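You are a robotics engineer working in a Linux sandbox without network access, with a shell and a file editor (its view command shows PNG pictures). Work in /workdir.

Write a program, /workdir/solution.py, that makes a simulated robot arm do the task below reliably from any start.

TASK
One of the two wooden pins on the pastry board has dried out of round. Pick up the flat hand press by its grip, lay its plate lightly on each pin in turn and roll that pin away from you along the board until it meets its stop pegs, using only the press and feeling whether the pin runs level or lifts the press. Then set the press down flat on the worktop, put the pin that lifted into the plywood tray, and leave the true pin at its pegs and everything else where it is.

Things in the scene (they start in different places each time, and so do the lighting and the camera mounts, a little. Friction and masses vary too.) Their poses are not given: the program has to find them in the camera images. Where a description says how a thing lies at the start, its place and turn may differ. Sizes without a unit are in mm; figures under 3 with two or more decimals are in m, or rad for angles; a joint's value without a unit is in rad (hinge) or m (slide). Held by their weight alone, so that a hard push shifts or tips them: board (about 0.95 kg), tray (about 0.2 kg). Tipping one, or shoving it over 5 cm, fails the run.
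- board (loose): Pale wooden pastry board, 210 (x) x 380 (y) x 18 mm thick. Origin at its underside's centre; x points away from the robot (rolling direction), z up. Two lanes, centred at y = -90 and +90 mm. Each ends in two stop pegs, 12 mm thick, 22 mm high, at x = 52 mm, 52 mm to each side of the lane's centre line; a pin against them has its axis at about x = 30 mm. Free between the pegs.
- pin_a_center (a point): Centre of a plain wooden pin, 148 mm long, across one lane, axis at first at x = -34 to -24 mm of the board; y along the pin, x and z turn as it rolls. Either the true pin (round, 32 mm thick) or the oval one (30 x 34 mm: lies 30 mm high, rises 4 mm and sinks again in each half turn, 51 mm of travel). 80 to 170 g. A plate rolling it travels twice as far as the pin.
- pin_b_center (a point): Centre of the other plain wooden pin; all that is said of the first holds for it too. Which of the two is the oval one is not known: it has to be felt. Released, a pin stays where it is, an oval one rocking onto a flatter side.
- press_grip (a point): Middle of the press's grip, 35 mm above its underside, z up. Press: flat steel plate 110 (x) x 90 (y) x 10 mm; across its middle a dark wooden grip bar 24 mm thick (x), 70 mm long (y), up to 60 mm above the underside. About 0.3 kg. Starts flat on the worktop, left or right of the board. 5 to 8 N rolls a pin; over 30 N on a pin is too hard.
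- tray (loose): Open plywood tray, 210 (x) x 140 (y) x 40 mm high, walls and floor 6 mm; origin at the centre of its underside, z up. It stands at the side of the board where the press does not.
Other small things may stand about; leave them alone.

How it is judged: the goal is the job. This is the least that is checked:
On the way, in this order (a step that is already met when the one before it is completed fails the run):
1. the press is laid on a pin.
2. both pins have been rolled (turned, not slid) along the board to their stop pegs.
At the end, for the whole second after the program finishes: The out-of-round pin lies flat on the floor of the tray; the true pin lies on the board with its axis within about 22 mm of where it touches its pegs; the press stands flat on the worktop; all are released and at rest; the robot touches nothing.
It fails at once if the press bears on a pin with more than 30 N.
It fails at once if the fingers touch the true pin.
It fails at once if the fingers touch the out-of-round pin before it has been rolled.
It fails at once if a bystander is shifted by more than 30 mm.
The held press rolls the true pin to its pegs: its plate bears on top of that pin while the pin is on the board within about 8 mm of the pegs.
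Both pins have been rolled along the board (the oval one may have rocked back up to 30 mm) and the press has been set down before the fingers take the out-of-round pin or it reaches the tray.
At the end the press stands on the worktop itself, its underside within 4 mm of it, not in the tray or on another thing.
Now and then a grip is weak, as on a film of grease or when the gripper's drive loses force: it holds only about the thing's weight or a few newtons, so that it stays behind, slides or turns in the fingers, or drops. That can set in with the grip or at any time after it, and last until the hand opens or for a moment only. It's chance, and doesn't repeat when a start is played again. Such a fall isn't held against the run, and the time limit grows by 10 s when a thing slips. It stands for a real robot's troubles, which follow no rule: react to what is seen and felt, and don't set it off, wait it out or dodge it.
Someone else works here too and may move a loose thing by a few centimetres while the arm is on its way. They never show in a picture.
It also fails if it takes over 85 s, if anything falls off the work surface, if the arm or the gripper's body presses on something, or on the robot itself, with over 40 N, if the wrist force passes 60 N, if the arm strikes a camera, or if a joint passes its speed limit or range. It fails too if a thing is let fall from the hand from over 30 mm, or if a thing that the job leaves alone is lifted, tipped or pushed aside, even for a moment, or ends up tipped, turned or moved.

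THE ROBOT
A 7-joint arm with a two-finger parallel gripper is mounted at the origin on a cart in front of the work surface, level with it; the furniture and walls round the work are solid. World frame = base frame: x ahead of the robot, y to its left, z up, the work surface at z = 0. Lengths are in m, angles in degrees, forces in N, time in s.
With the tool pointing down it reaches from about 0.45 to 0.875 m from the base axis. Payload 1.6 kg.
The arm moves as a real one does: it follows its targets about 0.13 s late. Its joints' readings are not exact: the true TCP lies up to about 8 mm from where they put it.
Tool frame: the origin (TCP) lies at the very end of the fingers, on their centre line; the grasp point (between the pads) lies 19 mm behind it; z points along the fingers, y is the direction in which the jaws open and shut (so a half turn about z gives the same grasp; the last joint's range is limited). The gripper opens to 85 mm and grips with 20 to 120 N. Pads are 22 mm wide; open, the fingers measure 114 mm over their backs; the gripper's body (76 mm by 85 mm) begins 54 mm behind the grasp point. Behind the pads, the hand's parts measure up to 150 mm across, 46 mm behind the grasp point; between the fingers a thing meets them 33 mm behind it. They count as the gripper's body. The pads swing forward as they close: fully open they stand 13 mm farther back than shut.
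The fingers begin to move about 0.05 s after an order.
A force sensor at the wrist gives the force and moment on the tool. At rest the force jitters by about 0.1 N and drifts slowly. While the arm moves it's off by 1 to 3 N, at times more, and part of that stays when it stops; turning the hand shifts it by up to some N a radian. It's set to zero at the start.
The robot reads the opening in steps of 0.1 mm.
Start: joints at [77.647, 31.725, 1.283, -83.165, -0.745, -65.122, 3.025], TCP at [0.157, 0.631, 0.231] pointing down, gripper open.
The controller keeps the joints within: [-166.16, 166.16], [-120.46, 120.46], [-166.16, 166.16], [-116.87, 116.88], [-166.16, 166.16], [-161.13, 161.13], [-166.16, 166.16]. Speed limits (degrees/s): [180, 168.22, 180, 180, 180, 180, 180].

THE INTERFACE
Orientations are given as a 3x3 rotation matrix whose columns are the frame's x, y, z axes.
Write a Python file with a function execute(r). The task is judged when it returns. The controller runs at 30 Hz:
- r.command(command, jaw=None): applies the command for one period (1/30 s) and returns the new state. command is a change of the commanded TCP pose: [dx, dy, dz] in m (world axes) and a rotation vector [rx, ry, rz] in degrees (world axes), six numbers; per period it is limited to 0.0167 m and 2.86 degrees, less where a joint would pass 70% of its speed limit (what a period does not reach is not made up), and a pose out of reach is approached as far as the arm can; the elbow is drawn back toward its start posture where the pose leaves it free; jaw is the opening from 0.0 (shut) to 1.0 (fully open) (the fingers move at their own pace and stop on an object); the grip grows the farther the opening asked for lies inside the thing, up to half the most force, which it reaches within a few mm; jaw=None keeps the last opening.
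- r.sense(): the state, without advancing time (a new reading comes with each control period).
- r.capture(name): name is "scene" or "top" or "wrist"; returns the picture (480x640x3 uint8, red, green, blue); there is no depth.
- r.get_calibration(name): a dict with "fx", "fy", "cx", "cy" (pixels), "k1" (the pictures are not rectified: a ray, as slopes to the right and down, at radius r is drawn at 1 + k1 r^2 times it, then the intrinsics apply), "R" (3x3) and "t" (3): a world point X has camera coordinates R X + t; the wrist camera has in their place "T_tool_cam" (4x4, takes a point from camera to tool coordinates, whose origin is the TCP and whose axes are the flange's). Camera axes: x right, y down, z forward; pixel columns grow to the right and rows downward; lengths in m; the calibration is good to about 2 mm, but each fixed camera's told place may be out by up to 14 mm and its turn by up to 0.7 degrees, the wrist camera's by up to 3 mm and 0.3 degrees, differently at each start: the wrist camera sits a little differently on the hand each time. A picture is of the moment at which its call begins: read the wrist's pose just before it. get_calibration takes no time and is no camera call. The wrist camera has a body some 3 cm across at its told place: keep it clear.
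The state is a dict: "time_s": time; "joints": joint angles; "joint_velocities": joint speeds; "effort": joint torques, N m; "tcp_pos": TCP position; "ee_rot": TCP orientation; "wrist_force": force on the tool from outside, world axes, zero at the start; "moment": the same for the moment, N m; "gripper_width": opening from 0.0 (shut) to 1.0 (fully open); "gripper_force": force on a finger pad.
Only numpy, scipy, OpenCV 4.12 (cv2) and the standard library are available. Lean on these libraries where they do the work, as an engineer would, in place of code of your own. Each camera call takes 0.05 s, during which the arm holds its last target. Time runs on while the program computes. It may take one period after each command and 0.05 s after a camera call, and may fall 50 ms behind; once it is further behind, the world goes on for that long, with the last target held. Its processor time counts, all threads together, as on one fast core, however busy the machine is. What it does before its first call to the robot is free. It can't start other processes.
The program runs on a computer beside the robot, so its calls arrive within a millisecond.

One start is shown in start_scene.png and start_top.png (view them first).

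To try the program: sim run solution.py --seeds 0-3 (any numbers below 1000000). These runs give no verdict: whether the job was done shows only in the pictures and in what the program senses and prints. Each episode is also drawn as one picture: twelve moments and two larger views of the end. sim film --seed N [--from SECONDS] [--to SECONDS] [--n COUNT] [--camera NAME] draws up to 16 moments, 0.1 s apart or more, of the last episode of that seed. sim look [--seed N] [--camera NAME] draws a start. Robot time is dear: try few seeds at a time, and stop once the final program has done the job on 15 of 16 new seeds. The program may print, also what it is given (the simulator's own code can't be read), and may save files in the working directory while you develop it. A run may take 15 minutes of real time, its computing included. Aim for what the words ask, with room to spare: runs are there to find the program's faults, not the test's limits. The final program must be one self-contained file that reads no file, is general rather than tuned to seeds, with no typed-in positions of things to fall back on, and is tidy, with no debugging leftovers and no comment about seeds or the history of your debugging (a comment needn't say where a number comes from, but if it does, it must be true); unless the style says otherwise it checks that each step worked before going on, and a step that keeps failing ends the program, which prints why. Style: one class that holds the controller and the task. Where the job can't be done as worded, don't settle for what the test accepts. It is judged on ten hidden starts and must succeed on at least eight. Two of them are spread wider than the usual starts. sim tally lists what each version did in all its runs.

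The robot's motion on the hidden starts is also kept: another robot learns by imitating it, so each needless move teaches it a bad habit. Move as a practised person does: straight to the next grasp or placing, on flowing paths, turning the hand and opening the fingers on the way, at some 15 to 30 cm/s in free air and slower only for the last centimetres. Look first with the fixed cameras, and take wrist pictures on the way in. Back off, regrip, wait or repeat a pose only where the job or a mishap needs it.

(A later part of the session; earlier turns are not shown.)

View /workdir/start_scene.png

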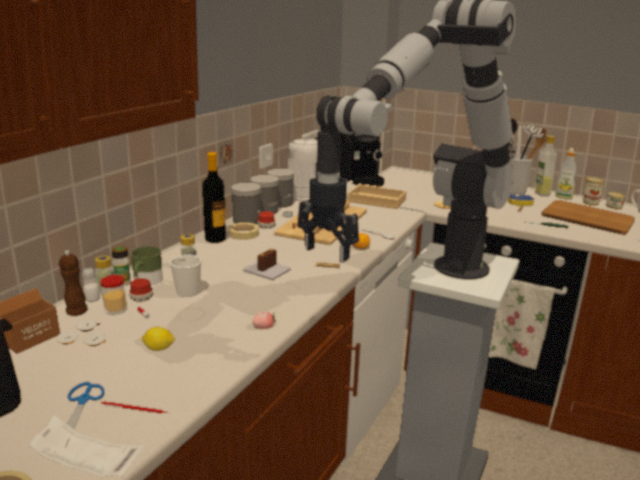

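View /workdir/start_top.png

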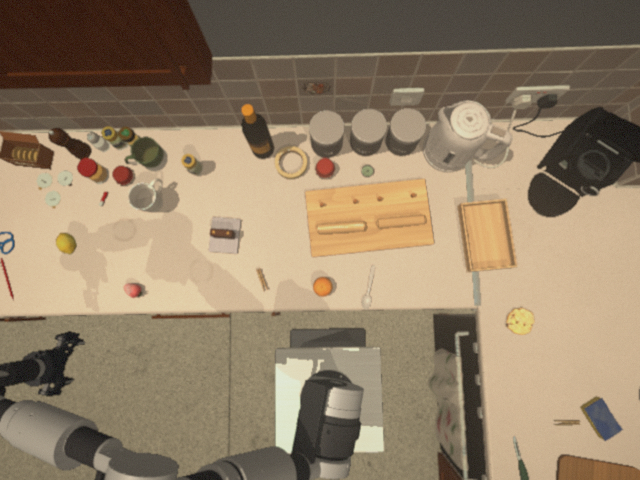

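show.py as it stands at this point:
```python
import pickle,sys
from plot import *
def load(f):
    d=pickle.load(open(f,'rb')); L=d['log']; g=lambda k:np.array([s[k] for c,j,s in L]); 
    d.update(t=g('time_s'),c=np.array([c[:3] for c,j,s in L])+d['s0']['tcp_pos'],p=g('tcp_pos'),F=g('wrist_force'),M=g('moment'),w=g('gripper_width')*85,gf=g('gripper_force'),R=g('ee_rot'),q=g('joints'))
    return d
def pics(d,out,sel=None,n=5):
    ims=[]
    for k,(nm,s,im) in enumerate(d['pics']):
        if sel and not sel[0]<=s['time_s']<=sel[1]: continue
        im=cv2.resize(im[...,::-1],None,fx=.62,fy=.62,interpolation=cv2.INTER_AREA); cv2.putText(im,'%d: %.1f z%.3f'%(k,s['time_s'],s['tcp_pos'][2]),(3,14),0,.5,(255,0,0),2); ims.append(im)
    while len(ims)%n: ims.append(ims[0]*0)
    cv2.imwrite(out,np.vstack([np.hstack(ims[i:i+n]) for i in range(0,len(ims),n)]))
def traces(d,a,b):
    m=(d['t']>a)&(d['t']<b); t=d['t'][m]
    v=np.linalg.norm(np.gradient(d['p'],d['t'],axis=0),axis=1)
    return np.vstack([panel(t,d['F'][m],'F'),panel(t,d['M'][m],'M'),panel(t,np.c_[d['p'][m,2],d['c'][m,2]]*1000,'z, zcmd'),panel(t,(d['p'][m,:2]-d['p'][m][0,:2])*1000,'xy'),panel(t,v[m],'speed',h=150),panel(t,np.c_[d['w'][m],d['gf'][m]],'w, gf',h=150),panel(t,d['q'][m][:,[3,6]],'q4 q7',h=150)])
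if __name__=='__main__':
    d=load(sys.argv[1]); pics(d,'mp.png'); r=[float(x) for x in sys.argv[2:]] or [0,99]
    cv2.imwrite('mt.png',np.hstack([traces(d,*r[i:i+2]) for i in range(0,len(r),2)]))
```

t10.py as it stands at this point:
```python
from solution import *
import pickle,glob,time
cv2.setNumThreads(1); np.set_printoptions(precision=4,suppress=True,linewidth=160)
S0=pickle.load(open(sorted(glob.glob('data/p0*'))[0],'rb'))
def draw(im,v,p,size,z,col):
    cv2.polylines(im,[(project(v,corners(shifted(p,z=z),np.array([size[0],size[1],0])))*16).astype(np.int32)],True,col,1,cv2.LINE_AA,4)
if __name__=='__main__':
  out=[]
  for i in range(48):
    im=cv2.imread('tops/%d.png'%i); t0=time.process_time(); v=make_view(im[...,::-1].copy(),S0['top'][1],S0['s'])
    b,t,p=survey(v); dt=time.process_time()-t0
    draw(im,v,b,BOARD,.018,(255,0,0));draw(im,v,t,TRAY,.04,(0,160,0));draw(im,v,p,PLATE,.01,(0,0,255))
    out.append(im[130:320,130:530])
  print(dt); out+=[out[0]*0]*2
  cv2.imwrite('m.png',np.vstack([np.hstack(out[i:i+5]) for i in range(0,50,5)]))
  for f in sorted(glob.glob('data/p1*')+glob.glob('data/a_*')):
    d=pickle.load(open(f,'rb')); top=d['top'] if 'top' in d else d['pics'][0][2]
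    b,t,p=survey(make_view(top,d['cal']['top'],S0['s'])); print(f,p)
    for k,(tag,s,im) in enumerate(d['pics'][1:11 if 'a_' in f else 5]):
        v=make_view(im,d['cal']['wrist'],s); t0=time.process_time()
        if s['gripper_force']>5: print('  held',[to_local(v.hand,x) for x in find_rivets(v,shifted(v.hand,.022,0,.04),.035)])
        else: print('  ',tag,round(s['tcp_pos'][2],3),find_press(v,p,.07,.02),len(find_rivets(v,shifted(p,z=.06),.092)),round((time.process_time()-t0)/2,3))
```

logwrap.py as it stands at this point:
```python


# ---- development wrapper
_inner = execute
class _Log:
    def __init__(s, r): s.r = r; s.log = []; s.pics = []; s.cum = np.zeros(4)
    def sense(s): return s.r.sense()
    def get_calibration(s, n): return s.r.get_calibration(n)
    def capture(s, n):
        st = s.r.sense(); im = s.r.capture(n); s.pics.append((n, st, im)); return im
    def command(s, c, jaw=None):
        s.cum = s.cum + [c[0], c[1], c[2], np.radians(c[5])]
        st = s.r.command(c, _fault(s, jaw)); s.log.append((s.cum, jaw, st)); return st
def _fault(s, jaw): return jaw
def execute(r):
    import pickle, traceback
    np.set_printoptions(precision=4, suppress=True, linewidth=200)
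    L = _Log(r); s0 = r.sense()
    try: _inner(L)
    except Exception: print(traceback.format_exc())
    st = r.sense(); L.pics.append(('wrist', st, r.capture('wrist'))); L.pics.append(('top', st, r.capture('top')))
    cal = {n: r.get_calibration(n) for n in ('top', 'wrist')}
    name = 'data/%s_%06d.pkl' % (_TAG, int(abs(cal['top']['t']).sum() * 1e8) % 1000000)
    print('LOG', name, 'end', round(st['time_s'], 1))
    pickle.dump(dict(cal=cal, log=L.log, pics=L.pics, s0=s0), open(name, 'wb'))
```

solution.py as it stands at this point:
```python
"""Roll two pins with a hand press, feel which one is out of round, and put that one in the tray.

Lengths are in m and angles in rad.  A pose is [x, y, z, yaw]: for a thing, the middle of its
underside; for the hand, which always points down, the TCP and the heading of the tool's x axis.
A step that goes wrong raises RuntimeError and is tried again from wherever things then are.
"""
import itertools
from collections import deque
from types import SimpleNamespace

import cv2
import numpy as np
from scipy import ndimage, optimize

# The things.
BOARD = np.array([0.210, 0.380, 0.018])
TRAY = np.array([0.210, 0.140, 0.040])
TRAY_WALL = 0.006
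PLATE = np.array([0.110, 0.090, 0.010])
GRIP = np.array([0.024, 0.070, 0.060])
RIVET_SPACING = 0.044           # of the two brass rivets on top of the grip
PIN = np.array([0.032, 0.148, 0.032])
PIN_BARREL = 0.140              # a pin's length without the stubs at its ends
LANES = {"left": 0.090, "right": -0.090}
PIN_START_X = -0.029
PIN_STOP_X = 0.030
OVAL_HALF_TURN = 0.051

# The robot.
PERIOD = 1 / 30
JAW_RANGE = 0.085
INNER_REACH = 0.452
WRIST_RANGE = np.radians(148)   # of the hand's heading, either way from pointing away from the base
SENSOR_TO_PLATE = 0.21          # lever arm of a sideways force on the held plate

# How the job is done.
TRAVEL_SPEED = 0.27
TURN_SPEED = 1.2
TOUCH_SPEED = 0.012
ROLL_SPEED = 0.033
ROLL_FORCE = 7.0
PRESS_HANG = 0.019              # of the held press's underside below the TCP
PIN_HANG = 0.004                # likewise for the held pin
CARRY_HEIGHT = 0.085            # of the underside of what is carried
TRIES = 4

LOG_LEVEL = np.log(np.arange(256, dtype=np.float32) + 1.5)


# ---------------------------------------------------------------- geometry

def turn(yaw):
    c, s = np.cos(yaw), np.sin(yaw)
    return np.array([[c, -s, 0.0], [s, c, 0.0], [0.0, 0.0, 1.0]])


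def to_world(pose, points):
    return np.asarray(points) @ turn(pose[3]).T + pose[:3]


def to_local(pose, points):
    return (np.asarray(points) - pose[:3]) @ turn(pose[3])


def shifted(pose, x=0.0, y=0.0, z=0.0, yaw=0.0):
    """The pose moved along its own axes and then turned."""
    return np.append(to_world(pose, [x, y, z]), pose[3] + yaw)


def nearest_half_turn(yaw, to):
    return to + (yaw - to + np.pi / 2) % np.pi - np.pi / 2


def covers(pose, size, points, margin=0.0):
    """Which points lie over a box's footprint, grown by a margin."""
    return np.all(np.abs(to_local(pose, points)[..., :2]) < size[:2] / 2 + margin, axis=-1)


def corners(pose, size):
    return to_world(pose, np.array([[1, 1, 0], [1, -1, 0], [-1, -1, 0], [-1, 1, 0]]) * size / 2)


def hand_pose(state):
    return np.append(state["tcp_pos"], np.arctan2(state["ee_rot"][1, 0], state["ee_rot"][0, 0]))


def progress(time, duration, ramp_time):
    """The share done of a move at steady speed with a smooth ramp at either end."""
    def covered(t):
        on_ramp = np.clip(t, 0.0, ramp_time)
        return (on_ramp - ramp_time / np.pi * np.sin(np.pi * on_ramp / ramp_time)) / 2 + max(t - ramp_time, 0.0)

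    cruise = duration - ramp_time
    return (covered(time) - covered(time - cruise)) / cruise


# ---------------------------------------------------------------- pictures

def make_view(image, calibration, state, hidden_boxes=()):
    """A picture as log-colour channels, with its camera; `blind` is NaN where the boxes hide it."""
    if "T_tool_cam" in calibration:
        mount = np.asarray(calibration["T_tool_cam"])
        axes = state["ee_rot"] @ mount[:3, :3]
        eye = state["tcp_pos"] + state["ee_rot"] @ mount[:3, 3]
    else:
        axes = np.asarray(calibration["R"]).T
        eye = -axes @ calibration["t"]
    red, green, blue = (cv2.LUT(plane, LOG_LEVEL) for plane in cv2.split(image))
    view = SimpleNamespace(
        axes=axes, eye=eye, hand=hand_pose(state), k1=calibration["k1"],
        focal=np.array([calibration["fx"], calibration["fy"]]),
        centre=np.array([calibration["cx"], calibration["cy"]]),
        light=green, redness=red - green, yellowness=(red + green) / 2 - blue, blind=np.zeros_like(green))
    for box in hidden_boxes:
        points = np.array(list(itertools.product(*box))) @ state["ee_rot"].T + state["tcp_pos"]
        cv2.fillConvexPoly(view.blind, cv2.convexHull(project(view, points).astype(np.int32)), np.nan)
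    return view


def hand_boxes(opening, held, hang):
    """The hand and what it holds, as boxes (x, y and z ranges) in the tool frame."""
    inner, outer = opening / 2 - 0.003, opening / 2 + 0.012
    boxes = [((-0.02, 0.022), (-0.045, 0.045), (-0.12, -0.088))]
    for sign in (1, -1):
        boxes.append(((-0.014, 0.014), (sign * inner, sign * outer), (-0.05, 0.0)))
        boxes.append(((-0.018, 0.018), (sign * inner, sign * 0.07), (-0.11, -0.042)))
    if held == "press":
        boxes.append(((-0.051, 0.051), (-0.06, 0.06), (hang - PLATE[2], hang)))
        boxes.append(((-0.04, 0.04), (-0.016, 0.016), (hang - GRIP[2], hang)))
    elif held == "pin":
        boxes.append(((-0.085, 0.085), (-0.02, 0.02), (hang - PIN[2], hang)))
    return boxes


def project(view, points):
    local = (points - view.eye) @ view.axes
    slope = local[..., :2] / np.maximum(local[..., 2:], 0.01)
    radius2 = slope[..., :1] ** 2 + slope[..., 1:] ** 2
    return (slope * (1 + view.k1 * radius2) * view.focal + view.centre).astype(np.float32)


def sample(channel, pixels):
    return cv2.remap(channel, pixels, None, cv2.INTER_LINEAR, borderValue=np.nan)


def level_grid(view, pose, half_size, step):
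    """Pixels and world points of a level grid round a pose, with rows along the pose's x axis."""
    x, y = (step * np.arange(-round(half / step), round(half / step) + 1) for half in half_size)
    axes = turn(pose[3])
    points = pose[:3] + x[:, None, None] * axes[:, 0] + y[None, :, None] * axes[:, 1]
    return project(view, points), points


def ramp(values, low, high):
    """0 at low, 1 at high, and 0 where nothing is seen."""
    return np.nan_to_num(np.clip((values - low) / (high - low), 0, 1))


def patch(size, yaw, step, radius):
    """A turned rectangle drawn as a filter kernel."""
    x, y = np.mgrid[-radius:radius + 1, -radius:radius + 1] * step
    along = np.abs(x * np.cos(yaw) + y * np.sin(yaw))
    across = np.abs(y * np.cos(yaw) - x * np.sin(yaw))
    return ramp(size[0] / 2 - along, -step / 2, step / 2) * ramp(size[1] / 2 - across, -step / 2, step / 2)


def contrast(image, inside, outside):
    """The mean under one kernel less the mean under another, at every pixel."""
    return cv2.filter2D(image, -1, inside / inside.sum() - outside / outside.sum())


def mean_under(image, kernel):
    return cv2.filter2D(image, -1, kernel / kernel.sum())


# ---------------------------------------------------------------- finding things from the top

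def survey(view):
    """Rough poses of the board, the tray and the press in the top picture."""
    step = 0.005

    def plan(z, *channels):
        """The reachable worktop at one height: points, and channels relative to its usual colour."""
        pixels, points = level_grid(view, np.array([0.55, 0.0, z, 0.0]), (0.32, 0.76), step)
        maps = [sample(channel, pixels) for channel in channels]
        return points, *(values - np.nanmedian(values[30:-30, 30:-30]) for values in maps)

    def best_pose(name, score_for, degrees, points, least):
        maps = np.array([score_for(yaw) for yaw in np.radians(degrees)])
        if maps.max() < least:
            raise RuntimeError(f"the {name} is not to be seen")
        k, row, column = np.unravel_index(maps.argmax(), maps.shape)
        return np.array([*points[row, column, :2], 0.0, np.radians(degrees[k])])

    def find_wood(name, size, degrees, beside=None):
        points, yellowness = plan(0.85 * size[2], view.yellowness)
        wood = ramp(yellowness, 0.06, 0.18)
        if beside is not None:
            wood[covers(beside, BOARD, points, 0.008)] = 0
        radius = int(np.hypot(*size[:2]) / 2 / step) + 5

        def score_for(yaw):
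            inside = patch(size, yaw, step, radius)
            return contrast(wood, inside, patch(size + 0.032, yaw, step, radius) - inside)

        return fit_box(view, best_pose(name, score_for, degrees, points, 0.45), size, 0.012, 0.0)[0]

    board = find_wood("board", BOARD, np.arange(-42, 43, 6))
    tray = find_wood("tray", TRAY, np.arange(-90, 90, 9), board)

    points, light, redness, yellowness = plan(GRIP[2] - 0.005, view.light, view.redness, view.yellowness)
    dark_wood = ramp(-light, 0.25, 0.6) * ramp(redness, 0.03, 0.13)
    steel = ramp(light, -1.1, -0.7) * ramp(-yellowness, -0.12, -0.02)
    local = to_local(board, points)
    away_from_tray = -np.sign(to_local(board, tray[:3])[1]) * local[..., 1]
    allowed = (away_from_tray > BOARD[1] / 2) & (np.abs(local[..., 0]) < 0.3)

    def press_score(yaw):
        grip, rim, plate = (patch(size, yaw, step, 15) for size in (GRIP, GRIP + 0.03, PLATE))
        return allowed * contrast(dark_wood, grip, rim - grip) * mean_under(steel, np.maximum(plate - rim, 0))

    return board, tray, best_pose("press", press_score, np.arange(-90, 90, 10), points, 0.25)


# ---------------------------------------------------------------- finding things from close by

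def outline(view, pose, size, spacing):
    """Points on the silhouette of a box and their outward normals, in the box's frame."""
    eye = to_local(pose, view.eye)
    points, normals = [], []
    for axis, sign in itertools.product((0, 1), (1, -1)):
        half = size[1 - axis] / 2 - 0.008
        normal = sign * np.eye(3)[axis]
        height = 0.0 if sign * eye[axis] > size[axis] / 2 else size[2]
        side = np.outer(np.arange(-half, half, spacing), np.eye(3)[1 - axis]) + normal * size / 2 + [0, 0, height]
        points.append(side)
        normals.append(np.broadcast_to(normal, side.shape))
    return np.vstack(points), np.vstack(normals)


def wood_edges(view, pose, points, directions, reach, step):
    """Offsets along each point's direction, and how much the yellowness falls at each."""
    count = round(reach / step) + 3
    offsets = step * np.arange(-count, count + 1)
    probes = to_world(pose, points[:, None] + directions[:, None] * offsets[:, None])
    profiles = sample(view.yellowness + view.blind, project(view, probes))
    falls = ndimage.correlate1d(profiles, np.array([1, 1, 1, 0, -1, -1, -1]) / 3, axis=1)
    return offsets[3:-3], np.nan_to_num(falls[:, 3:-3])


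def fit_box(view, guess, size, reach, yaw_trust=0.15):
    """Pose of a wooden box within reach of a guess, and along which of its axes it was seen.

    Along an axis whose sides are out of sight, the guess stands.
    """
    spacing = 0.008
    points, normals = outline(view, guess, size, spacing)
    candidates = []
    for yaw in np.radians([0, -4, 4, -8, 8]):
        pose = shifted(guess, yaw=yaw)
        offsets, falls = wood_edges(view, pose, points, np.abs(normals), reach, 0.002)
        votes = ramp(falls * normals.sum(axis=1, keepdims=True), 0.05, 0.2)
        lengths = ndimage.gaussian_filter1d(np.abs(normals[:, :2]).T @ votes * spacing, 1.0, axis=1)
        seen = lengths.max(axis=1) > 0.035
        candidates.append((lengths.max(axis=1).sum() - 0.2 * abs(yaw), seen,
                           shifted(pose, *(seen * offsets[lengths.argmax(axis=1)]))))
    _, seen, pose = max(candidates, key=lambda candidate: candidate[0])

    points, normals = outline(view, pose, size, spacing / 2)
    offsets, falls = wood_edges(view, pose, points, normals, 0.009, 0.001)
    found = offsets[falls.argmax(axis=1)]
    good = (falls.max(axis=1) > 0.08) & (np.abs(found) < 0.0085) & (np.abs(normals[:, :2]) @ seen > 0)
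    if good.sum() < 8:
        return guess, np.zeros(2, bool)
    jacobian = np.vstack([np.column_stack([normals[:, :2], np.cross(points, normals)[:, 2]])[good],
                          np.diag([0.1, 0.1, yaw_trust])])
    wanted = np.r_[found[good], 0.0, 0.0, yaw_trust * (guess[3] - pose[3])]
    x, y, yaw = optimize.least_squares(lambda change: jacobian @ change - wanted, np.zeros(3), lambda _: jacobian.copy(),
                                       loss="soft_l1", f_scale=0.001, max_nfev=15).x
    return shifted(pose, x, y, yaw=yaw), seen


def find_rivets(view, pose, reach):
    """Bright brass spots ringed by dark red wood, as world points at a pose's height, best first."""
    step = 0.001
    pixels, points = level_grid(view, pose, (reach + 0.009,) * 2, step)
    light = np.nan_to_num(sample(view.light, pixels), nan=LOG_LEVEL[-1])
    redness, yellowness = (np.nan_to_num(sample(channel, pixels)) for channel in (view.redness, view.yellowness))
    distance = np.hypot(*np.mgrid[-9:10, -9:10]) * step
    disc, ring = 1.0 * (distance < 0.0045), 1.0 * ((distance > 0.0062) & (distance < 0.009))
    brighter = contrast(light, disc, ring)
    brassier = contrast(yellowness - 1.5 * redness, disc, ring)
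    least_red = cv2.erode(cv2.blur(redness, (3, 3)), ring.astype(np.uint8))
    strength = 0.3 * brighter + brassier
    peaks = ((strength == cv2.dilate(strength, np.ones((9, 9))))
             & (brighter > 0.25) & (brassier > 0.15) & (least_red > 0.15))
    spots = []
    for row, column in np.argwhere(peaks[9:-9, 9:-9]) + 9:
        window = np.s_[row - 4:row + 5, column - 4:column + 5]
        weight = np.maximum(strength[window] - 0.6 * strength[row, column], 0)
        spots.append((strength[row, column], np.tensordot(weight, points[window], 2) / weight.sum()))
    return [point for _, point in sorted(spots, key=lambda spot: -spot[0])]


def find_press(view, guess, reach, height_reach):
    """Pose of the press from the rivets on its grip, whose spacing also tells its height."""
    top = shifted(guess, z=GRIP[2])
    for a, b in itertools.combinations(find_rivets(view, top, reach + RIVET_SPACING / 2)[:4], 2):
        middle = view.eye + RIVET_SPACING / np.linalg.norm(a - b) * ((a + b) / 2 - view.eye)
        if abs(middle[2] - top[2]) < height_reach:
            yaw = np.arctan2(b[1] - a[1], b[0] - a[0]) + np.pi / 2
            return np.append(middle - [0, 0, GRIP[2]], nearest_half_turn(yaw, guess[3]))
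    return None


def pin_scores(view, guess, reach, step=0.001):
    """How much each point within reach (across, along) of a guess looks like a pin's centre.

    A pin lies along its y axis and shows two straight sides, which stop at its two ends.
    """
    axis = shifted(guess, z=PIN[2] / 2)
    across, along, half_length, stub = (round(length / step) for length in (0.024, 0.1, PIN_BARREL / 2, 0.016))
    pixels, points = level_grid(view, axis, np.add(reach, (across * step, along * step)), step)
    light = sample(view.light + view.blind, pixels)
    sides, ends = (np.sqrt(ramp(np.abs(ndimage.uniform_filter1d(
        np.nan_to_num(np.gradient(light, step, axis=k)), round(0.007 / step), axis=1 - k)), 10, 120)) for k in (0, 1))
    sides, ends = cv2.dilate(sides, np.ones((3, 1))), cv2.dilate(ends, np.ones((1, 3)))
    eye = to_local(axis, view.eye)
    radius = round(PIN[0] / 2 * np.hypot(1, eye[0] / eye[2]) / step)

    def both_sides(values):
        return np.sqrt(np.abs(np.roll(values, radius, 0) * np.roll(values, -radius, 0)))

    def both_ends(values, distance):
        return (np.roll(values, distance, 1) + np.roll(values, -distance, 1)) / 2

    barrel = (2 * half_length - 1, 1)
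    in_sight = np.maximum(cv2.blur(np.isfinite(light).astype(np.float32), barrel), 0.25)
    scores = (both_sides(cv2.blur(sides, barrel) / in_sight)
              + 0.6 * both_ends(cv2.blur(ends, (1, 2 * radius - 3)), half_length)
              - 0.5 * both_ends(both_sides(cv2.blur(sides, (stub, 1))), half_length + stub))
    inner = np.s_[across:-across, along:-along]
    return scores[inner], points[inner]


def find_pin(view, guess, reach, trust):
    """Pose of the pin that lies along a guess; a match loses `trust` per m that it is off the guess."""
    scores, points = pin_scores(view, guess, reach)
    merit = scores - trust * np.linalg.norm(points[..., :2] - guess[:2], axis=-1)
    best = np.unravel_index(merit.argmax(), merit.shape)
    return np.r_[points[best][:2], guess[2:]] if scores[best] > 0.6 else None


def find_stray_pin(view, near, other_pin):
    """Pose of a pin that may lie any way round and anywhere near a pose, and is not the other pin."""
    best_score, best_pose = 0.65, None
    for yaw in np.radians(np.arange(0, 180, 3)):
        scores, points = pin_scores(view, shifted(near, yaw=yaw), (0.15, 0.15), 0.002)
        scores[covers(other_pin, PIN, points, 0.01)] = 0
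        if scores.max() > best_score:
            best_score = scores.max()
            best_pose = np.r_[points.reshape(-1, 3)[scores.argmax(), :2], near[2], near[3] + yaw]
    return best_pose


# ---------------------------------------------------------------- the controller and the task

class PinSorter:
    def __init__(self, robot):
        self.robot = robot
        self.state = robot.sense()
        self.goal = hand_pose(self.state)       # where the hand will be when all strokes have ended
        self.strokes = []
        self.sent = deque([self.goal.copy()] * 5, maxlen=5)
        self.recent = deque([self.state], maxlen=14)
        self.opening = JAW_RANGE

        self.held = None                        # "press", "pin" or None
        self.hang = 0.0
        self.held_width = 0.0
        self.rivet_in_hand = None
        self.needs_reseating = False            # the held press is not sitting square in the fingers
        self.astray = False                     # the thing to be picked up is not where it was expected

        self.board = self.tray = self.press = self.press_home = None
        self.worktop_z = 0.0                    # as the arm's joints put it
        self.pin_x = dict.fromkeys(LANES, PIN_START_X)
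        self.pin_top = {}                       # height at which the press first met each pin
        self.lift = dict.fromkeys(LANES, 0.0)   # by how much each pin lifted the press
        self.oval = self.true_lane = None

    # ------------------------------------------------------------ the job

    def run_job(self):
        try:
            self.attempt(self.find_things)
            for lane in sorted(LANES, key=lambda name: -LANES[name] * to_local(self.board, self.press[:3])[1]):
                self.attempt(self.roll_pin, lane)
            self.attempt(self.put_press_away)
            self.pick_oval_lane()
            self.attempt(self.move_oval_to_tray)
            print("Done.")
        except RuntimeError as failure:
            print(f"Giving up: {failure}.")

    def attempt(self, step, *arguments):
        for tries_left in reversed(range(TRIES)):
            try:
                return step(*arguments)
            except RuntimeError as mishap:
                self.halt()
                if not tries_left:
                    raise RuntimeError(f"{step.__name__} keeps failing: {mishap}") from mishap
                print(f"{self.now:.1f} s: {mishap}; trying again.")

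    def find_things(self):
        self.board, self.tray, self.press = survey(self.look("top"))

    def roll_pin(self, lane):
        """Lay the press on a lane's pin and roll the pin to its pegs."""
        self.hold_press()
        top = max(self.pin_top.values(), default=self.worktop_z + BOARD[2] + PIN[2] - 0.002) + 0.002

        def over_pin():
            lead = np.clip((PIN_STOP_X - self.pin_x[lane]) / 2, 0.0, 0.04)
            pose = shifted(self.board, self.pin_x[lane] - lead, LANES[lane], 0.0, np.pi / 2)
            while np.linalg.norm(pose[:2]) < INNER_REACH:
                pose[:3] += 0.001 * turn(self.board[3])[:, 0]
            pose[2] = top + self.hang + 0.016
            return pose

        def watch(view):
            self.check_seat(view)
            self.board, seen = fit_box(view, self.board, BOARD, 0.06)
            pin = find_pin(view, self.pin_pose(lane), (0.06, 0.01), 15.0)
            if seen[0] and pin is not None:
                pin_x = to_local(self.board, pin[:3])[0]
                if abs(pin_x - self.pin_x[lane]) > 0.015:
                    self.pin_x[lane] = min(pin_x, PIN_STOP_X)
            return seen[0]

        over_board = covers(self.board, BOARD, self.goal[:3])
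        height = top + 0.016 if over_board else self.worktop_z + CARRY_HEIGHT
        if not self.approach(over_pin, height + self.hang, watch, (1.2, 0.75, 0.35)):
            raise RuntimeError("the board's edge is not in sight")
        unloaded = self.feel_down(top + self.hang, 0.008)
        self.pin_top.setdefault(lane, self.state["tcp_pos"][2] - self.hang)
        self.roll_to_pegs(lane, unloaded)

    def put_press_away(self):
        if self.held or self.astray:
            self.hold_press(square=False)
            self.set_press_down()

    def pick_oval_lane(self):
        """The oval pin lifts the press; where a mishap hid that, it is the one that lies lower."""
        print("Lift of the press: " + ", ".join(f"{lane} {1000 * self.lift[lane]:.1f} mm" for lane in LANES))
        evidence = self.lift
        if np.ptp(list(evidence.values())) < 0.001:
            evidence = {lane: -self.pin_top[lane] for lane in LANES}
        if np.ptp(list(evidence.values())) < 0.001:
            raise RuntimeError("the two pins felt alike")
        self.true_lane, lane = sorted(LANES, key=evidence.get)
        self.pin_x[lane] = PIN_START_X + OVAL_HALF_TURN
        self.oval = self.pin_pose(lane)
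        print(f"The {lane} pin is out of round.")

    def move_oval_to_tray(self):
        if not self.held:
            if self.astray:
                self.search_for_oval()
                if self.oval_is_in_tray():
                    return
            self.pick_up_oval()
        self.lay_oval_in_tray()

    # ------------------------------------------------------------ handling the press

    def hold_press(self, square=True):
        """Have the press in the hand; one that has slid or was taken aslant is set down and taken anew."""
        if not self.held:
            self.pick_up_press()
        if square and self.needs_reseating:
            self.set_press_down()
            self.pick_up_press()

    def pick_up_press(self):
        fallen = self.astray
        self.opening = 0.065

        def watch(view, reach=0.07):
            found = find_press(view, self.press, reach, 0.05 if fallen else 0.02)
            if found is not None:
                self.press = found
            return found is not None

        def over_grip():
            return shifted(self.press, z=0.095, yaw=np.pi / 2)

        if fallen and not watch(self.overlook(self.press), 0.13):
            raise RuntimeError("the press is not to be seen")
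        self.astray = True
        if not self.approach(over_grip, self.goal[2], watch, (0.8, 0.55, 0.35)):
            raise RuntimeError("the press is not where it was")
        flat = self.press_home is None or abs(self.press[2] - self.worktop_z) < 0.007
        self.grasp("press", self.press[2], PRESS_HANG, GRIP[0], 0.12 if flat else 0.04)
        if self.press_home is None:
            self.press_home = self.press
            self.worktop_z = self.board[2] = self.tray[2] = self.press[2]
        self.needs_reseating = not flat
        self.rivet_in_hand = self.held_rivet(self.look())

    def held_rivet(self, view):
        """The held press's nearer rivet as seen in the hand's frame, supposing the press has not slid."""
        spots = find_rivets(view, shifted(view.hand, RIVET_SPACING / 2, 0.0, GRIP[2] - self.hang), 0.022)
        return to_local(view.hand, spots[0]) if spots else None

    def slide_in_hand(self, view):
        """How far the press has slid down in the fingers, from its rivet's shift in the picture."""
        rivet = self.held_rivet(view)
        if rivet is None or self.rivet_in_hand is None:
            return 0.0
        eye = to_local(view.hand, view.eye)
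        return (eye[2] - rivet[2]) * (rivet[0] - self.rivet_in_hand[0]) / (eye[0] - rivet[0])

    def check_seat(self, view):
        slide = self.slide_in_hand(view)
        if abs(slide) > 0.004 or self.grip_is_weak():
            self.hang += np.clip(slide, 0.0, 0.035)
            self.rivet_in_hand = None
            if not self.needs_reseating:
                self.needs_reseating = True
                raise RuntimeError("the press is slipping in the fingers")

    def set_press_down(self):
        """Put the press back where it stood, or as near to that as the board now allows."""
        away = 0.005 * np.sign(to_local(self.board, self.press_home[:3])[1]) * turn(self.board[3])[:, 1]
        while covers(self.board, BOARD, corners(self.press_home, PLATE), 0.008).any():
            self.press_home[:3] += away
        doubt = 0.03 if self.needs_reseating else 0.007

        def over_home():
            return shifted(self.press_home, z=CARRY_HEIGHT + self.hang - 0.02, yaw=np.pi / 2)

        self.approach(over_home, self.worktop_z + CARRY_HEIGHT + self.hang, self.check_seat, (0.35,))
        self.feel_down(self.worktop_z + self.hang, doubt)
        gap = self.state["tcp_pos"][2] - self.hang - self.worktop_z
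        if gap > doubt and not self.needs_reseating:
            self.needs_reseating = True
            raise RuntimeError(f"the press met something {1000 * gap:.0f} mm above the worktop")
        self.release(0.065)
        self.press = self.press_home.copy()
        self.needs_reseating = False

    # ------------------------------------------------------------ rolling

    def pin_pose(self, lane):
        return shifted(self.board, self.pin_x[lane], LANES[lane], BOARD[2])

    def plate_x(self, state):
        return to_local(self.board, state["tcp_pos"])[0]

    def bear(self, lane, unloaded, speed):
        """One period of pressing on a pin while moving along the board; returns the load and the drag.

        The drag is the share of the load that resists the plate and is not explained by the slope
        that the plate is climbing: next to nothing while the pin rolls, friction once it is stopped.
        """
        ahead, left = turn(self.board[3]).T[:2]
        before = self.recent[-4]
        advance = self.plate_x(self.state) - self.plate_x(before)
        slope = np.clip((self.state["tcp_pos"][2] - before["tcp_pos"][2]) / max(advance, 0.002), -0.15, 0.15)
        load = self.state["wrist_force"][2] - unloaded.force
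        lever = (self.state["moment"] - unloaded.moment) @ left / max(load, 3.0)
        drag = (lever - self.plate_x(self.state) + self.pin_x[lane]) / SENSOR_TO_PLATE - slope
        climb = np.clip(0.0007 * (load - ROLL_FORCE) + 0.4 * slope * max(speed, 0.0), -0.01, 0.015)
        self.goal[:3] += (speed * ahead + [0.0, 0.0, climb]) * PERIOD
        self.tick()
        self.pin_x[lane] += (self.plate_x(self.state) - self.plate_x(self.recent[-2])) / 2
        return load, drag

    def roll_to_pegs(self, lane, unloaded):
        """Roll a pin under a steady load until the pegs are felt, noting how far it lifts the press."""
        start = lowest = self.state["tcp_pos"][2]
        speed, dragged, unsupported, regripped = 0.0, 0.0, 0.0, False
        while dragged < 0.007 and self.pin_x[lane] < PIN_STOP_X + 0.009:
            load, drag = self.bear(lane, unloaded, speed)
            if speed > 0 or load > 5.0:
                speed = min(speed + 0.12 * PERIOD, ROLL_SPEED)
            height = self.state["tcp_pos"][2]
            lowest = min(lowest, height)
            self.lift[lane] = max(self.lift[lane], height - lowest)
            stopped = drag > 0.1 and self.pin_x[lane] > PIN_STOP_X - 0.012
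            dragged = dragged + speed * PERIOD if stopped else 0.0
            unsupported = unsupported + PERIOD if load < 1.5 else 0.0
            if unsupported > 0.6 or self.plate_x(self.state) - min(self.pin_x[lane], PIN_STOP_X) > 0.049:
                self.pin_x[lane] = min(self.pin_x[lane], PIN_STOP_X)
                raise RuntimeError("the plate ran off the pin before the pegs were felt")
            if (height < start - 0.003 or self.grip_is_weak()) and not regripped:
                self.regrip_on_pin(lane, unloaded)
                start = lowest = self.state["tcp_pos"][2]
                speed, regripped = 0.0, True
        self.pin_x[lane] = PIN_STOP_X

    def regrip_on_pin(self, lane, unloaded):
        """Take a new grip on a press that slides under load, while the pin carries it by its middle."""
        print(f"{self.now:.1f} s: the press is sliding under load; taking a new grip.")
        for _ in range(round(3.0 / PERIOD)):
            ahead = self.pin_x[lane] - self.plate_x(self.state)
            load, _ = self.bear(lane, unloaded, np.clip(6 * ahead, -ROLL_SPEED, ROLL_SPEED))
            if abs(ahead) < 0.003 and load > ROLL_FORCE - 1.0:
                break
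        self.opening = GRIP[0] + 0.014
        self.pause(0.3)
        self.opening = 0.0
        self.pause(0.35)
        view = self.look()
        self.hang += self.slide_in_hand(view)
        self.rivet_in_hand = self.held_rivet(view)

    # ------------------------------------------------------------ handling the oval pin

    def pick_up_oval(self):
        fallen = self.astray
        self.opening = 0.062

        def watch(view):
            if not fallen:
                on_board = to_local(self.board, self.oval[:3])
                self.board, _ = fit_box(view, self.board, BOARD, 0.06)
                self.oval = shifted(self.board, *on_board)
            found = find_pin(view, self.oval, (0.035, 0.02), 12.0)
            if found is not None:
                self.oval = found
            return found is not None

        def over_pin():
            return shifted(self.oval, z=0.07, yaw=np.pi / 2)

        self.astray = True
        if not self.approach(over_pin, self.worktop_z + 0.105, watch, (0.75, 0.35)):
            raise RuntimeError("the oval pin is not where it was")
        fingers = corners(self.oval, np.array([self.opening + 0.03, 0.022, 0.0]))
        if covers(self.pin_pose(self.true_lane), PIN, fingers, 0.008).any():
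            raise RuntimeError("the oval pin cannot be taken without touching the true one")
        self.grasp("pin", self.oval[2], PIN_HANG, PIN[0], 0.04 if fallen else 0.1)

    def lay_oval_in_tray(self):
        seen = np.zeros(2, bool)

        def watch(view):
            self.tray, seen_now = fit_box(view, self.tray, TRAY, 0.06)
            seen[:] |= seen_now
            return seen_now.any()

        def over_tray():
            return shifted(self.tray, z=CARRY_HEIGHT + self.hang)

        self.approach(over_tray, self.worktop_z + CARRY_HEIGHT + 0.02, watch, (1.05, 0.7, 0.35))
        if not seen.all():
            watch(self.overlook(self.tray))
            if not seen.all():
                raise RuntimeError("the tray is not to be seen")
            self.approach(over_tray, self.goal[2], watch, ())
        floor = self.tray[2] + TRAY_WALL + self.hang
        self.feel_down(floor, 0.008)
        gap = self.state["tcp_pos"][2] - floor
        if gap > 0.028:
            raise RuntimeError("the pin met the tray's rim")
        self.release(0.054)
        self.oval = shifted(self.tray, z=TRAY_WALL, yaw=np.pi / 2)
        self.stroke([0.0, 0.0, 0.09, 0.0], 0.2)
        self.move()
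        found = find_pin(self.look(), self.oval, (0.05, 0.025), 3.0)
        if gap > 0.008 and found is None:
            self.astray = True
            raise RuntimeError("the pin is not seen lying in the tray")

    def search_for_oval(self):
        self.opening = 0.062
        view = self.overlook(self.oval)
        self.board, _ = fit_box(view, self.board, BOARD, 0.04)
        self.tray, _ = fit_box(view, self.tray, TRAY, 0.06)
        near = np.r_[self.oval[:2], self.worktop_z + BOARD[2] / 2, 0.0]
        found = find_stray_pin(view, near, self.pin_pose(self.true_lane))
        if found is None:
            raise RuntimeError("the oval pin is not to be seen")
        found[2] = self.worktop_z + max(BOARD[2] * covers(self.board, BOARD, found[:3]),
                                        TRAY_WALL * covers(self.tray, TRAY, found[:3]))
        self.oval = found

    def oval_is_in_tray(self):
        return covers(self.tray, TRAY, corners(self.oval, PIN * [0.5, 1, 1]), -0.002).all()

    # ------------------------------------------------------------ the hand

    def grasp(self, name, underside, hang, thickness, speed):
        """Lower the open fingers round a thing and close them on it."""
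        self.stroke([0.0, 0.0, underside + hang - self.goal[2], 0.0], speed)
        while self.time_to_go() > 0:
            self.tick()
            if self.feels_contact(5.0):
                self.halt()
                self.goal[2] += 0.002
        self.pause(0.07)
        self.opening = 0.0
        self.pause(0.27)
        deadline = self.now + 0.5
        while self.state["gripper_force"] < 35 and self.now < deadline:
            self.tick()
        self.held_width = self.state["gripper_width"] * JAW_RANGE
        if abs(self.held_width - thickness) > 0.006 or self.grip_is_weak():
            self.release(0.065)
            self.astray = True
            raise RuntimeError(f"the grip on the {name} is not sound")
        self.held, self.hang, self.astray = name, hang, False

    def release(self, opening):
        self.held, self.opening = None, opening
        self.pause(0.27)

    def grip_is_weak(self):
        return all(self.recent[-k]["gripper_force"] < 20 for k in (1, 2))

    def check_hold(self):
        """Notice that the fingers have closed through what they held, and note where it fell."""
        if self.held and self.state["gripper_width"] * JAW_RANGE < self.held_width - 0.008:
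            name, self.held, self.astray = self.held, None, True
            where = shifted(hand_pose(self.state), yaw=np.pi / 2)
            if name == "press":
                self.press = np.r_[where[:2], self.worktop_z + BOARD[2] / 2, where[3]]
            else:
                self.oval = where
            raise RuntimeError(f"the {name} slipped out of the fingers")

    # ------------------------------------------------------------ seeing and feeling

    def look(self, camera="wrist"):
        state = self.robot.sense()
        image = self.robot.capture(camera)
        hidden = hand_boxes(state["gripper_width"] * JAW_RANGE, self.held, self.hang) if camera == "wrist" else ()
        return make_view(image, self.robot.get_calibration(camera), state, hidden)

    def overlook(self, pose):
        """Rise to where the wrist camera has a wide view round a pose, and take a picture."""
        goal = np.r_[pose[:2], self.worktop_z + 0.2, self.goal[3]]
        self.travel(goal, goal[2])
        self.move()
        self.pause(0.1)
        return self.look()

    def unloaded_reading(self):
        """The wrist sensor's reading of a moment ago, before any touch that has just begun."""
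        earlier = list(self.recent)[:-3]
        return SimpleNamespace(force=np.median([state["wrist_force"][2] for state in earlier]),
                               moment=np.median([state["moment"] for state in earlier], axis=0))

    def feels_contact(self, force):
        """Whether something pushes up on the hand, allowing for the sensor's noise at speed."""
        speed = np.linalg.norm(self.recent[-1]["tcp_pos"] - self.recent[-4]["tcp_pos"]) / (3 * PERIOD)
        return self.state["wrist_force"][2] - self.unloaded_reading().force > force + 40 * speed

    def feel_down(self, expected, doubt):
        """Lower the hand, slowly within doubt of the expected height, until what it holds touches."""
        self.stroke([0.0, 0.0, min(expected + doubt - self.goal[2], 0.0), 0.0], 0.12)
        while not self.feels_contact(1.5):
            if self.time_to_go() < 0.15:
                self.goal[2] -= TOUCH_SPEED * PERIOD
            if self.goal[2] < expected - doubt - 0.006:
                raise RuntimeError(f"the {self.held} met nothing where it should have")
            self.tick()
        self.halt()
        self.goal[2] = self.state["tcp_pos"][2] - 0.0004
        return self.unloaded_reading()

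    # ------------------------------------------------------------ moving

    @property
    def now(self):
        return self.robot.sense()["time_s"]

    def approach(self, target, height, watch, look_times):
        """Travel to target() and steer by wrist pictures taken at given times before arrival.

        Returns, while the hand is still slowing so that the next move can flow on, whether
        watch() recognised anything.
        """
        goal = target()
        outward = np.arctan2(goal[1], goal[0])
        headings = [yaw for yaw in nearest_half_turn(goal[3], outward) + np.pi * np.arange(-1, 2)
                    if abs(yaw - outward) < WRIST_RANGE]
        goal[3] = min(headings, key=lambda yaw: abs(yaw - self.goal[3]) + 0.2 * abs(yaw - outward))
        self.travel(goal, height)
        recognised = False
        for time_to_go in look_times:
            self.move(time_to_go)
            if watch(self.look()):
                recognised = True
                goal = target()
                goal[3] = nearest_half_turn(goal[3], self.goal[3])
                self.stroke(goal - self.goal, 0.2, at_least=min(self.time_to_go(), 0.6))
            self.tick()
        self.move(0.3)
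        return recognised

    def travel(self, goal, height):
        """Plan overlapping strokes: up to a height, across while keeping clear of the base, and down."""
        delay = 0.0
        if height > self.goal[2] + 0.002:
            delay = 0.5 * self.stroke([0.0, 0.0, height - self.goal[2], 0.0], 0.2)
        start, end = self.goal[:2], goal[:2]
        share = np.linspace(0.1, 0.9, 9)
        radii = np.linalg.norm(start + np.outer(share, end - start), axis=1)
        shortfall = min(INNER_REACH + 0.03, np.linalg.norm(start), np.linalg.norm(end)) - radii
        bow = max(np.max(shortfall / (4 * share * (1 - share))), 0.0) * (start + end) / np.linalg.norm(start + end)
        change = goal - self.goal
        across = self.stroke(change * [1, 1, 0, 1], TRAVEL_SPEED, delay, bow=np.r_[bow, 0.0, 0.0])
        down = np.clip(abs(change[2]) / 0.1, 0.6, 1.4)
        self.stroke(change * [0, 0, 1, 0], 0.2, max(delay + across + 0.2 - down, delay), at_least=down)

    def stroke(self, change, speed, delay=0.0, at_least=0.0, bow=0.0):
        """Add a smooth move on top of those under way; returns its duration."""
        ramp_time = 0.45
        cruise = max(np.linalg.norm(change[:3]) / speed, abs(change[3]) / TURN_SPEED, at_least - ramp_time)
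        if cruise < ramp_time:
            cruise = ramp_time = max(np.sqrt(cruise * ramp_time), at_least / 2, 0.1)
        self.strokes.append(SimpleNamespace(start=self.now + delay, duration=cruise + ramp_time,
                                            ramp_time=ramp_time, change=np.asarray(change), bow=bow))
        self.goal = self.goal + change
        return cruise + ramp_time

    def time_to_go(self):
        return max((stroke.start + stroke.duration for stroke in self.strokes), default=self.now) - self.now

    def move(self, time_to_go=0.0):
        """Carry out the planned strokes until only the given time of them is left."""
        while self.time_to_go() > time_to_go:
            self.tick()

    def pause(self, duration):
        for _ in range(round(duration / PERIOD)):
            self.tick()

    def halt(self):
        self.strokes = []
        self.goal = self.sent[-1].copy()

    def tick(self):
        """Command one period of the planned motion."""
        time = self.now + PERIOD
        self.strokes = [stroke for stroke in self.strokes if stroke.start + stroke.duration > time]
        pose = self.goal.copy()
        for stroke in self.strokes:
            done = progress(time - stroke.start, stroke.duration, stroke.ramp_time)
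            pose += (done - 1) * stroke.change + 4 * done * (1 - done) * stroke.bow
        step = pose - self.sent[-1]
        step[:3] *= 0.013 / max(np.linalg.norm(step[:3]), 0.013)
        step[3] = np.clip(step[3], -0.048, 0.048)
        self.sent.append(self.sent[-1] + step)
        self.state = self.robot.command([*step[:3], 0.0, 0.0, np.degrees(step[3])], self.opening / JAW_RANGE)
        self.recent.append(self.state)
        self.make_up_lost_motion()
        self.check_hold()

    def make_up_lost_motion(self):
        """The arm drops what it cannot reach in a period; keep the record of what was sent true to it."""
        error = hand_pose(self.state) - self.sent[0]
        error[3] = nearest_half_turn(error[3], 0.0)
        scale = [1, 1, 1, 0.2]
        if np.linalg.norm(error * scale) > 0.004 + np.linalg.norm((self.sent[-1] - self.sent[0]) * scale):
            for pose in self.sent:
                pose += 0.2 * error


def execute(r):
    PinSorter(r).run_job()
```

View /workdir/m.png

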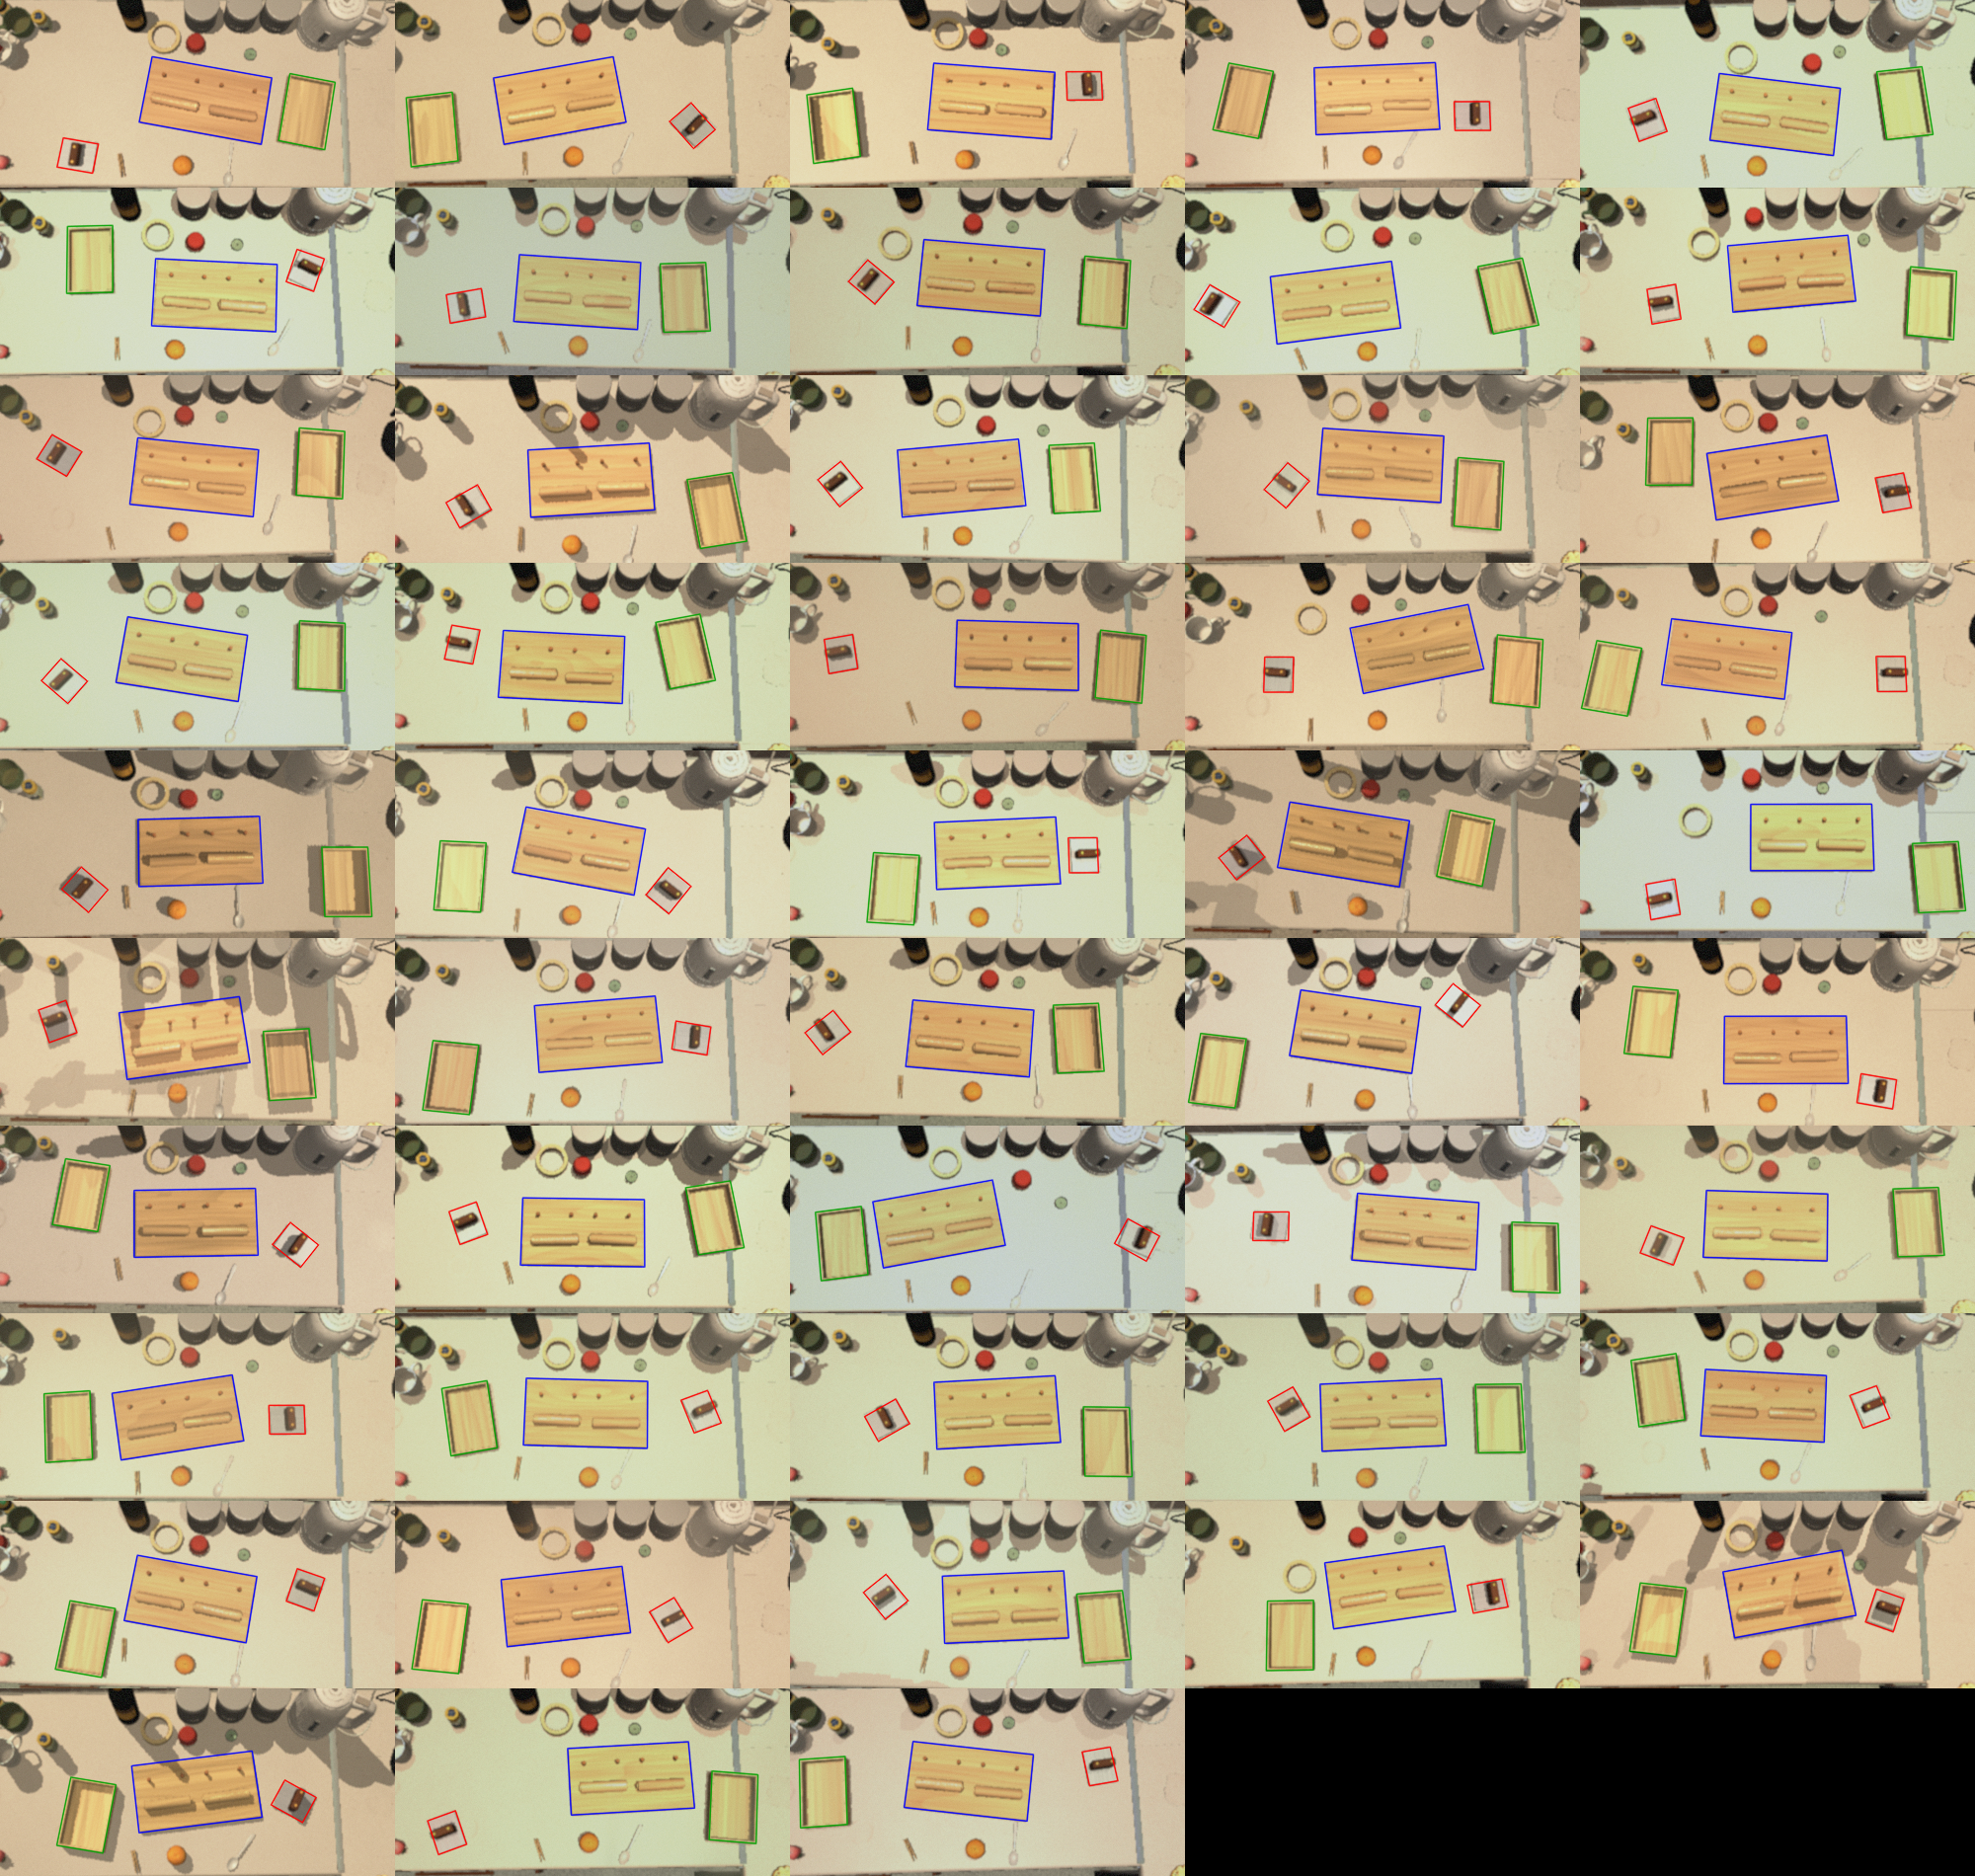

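```bash
cd /workdir; python3 - <<'E'
s=open('solution.py').read()
s=s.replace("RIVET_SPACING = 0.044           # of the two brass rivets on top of the grip\n","RIVET_SPACING = 0.044           # of the two brass rivets on top of the grip\nRIVET_HEIGHT = 0.061\n")
s=s.replace("top = shifted(guess, z=GRIP[2])","top = shifted(guess, z=RIVET_HEIGHT)").replace("middle - [0, 0, GRIP[2]]","middle - [0, 0, RIVET_HEIGHT]").replace("0.0, GRIP[2] - self.hang)","0.0, RIVET_HEIGHT - self.hang)")
open('solution.py','w').write(s)
s=open('logwrap.py').read()
s=s.replace("    try: _inner(L)\n","""    calls = []
    def spy(name):
        f = globals()[name]
        def g(*a):
            out = f(*a); calls.append((len(L.pics) - 1, name, [np.copy(x) for x in a[1:]], pickle.loads(pickle.dumps(out)))); return out
        globals()[name] = g
    for n in ('fit_box', 'find_press', 'find_pin', 'find_stray_pin'): spy(n)
    try: _inner(L)
""").replace("s0=s0)","s0=s0, calls=calls)")
open('logwrap.py','w').write(s)
E
cat > go.sh <<'E'
#!/bin/bash
# go.sh tag seeds [fault file]
cat solution.py logwrap.py $3 > dev.py; echo "_TAG='$1'" >> dev.py; sim run dev.py --seeds $2
E
chmod +x go.sh
cat > show2.py <<'E'
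import sys
from show import *
from solution import *
from t10 import draw
def annotate(d,n=5,sc=.62):
    ims=[]
    for k,(nm,s,im) in enumerate(d['pics']):
        v=make_view(im,d['cal'][nm],s); im=im[...,::-1].copy(); txt=''
        for kk,name,a,out in d['calls']:
            if kk!=k: continue
            if name=='fit_box':
                txt+=' %s'%''.join('xy'[i] if out[1][i] else '-' for i in (0,1)); draw(im,v,out[0],a[1],a[1][2],(255,0,0))
            elif out is None: txt+=' no'+name[5:]
            elif name=='find_press': draw(im,v,out,PLATE,.01,(0,0,255))
            else: draw(im,v,out,(.032,.14),.016,(255,0,255))
        im=cv2.resize(im,None,fx=sc,fy=sc,interpolation=cv2.INTER_AREA); cv2.putText(im,'%d: %.1f z%.3f%s'%(k,s['time_s'],s['tcp_pos'][2],txt),(3,14),0,.5,(0,0,255),2); ims.append(im)
    while len(ims)%n: ims.append(ims[0]*0)
    return np.vstack([np.hstack(ims[i:i+n]) for i in range(0,len(ims),n)])
if __name__=='__main__':
    d=load(sys.argv[1]); cv2.imwrite('mp.png',annotate(d)); r=[float(x) for x in sys.argv[2:]] or [0,d['t'][-1]/2,d['t'][-1]/2,99]
    cv2.imwrite('mt.png',np.hstack([traces(d,*r[i:i+2]) for i in range(0,len(r),2)]))
E
./go.sh b 0,11,28
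```

```text
seed 0: ran (32.52 s, 0.28 s of it while the program computed)
  peaks (forces smoothed over 0.04 s; joint_speed as a share of its limit): {'wrist_N': 17.91, 'joint_speed': 0.54}
  printed:
    Lift of the press: left 4.2 mm, right 1.1 mm
    The left pin is out of round.
    Done.
    LOG data/b_873747.pkl end 31.1
seed 11: ran (33.14 s, 0.21 s of it while the program computed)
  peaks (forces smoothed over 0.04 s; joint_speed as a share of its limit): {'wrist_N': 17.08, 'joint_speed': 0.57}
  printed:
    5.5 s: the board's edge is not in sight; trying again.
    5.9 s: the board's edge is not in sight; trying again.
    Lift of the press: left 0.8 mm, right 4.3 mm
    The right pin is out of round.
    Done.
    LOG data/b_628476.pkl end 31.7
seed 28: ran (39.91 s, 0.26 s of it while the program computed)
  peaks (forces smoothed over 0.04 s; joint_speed as a share of its limit): {'wrist_N': 13.21, 'joint_speed': 0.38}
  printed:
    6.6 s: the press slipped out of the fingers; trying again.
    Lift of the press: left 4.0 mm, right 1.0 mm
    The left pin is out of round.
    Done.
    LOG data/b_022364.pkl end 38.5
seed 0 drawn, picture: /workdir/pics/film_10_0.png
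seed 11 drawn, picture: /workdir/pics/film_10_11.png
seed 28 drawn, picture: /workdir/pics/film_10_28.png
3 run
```

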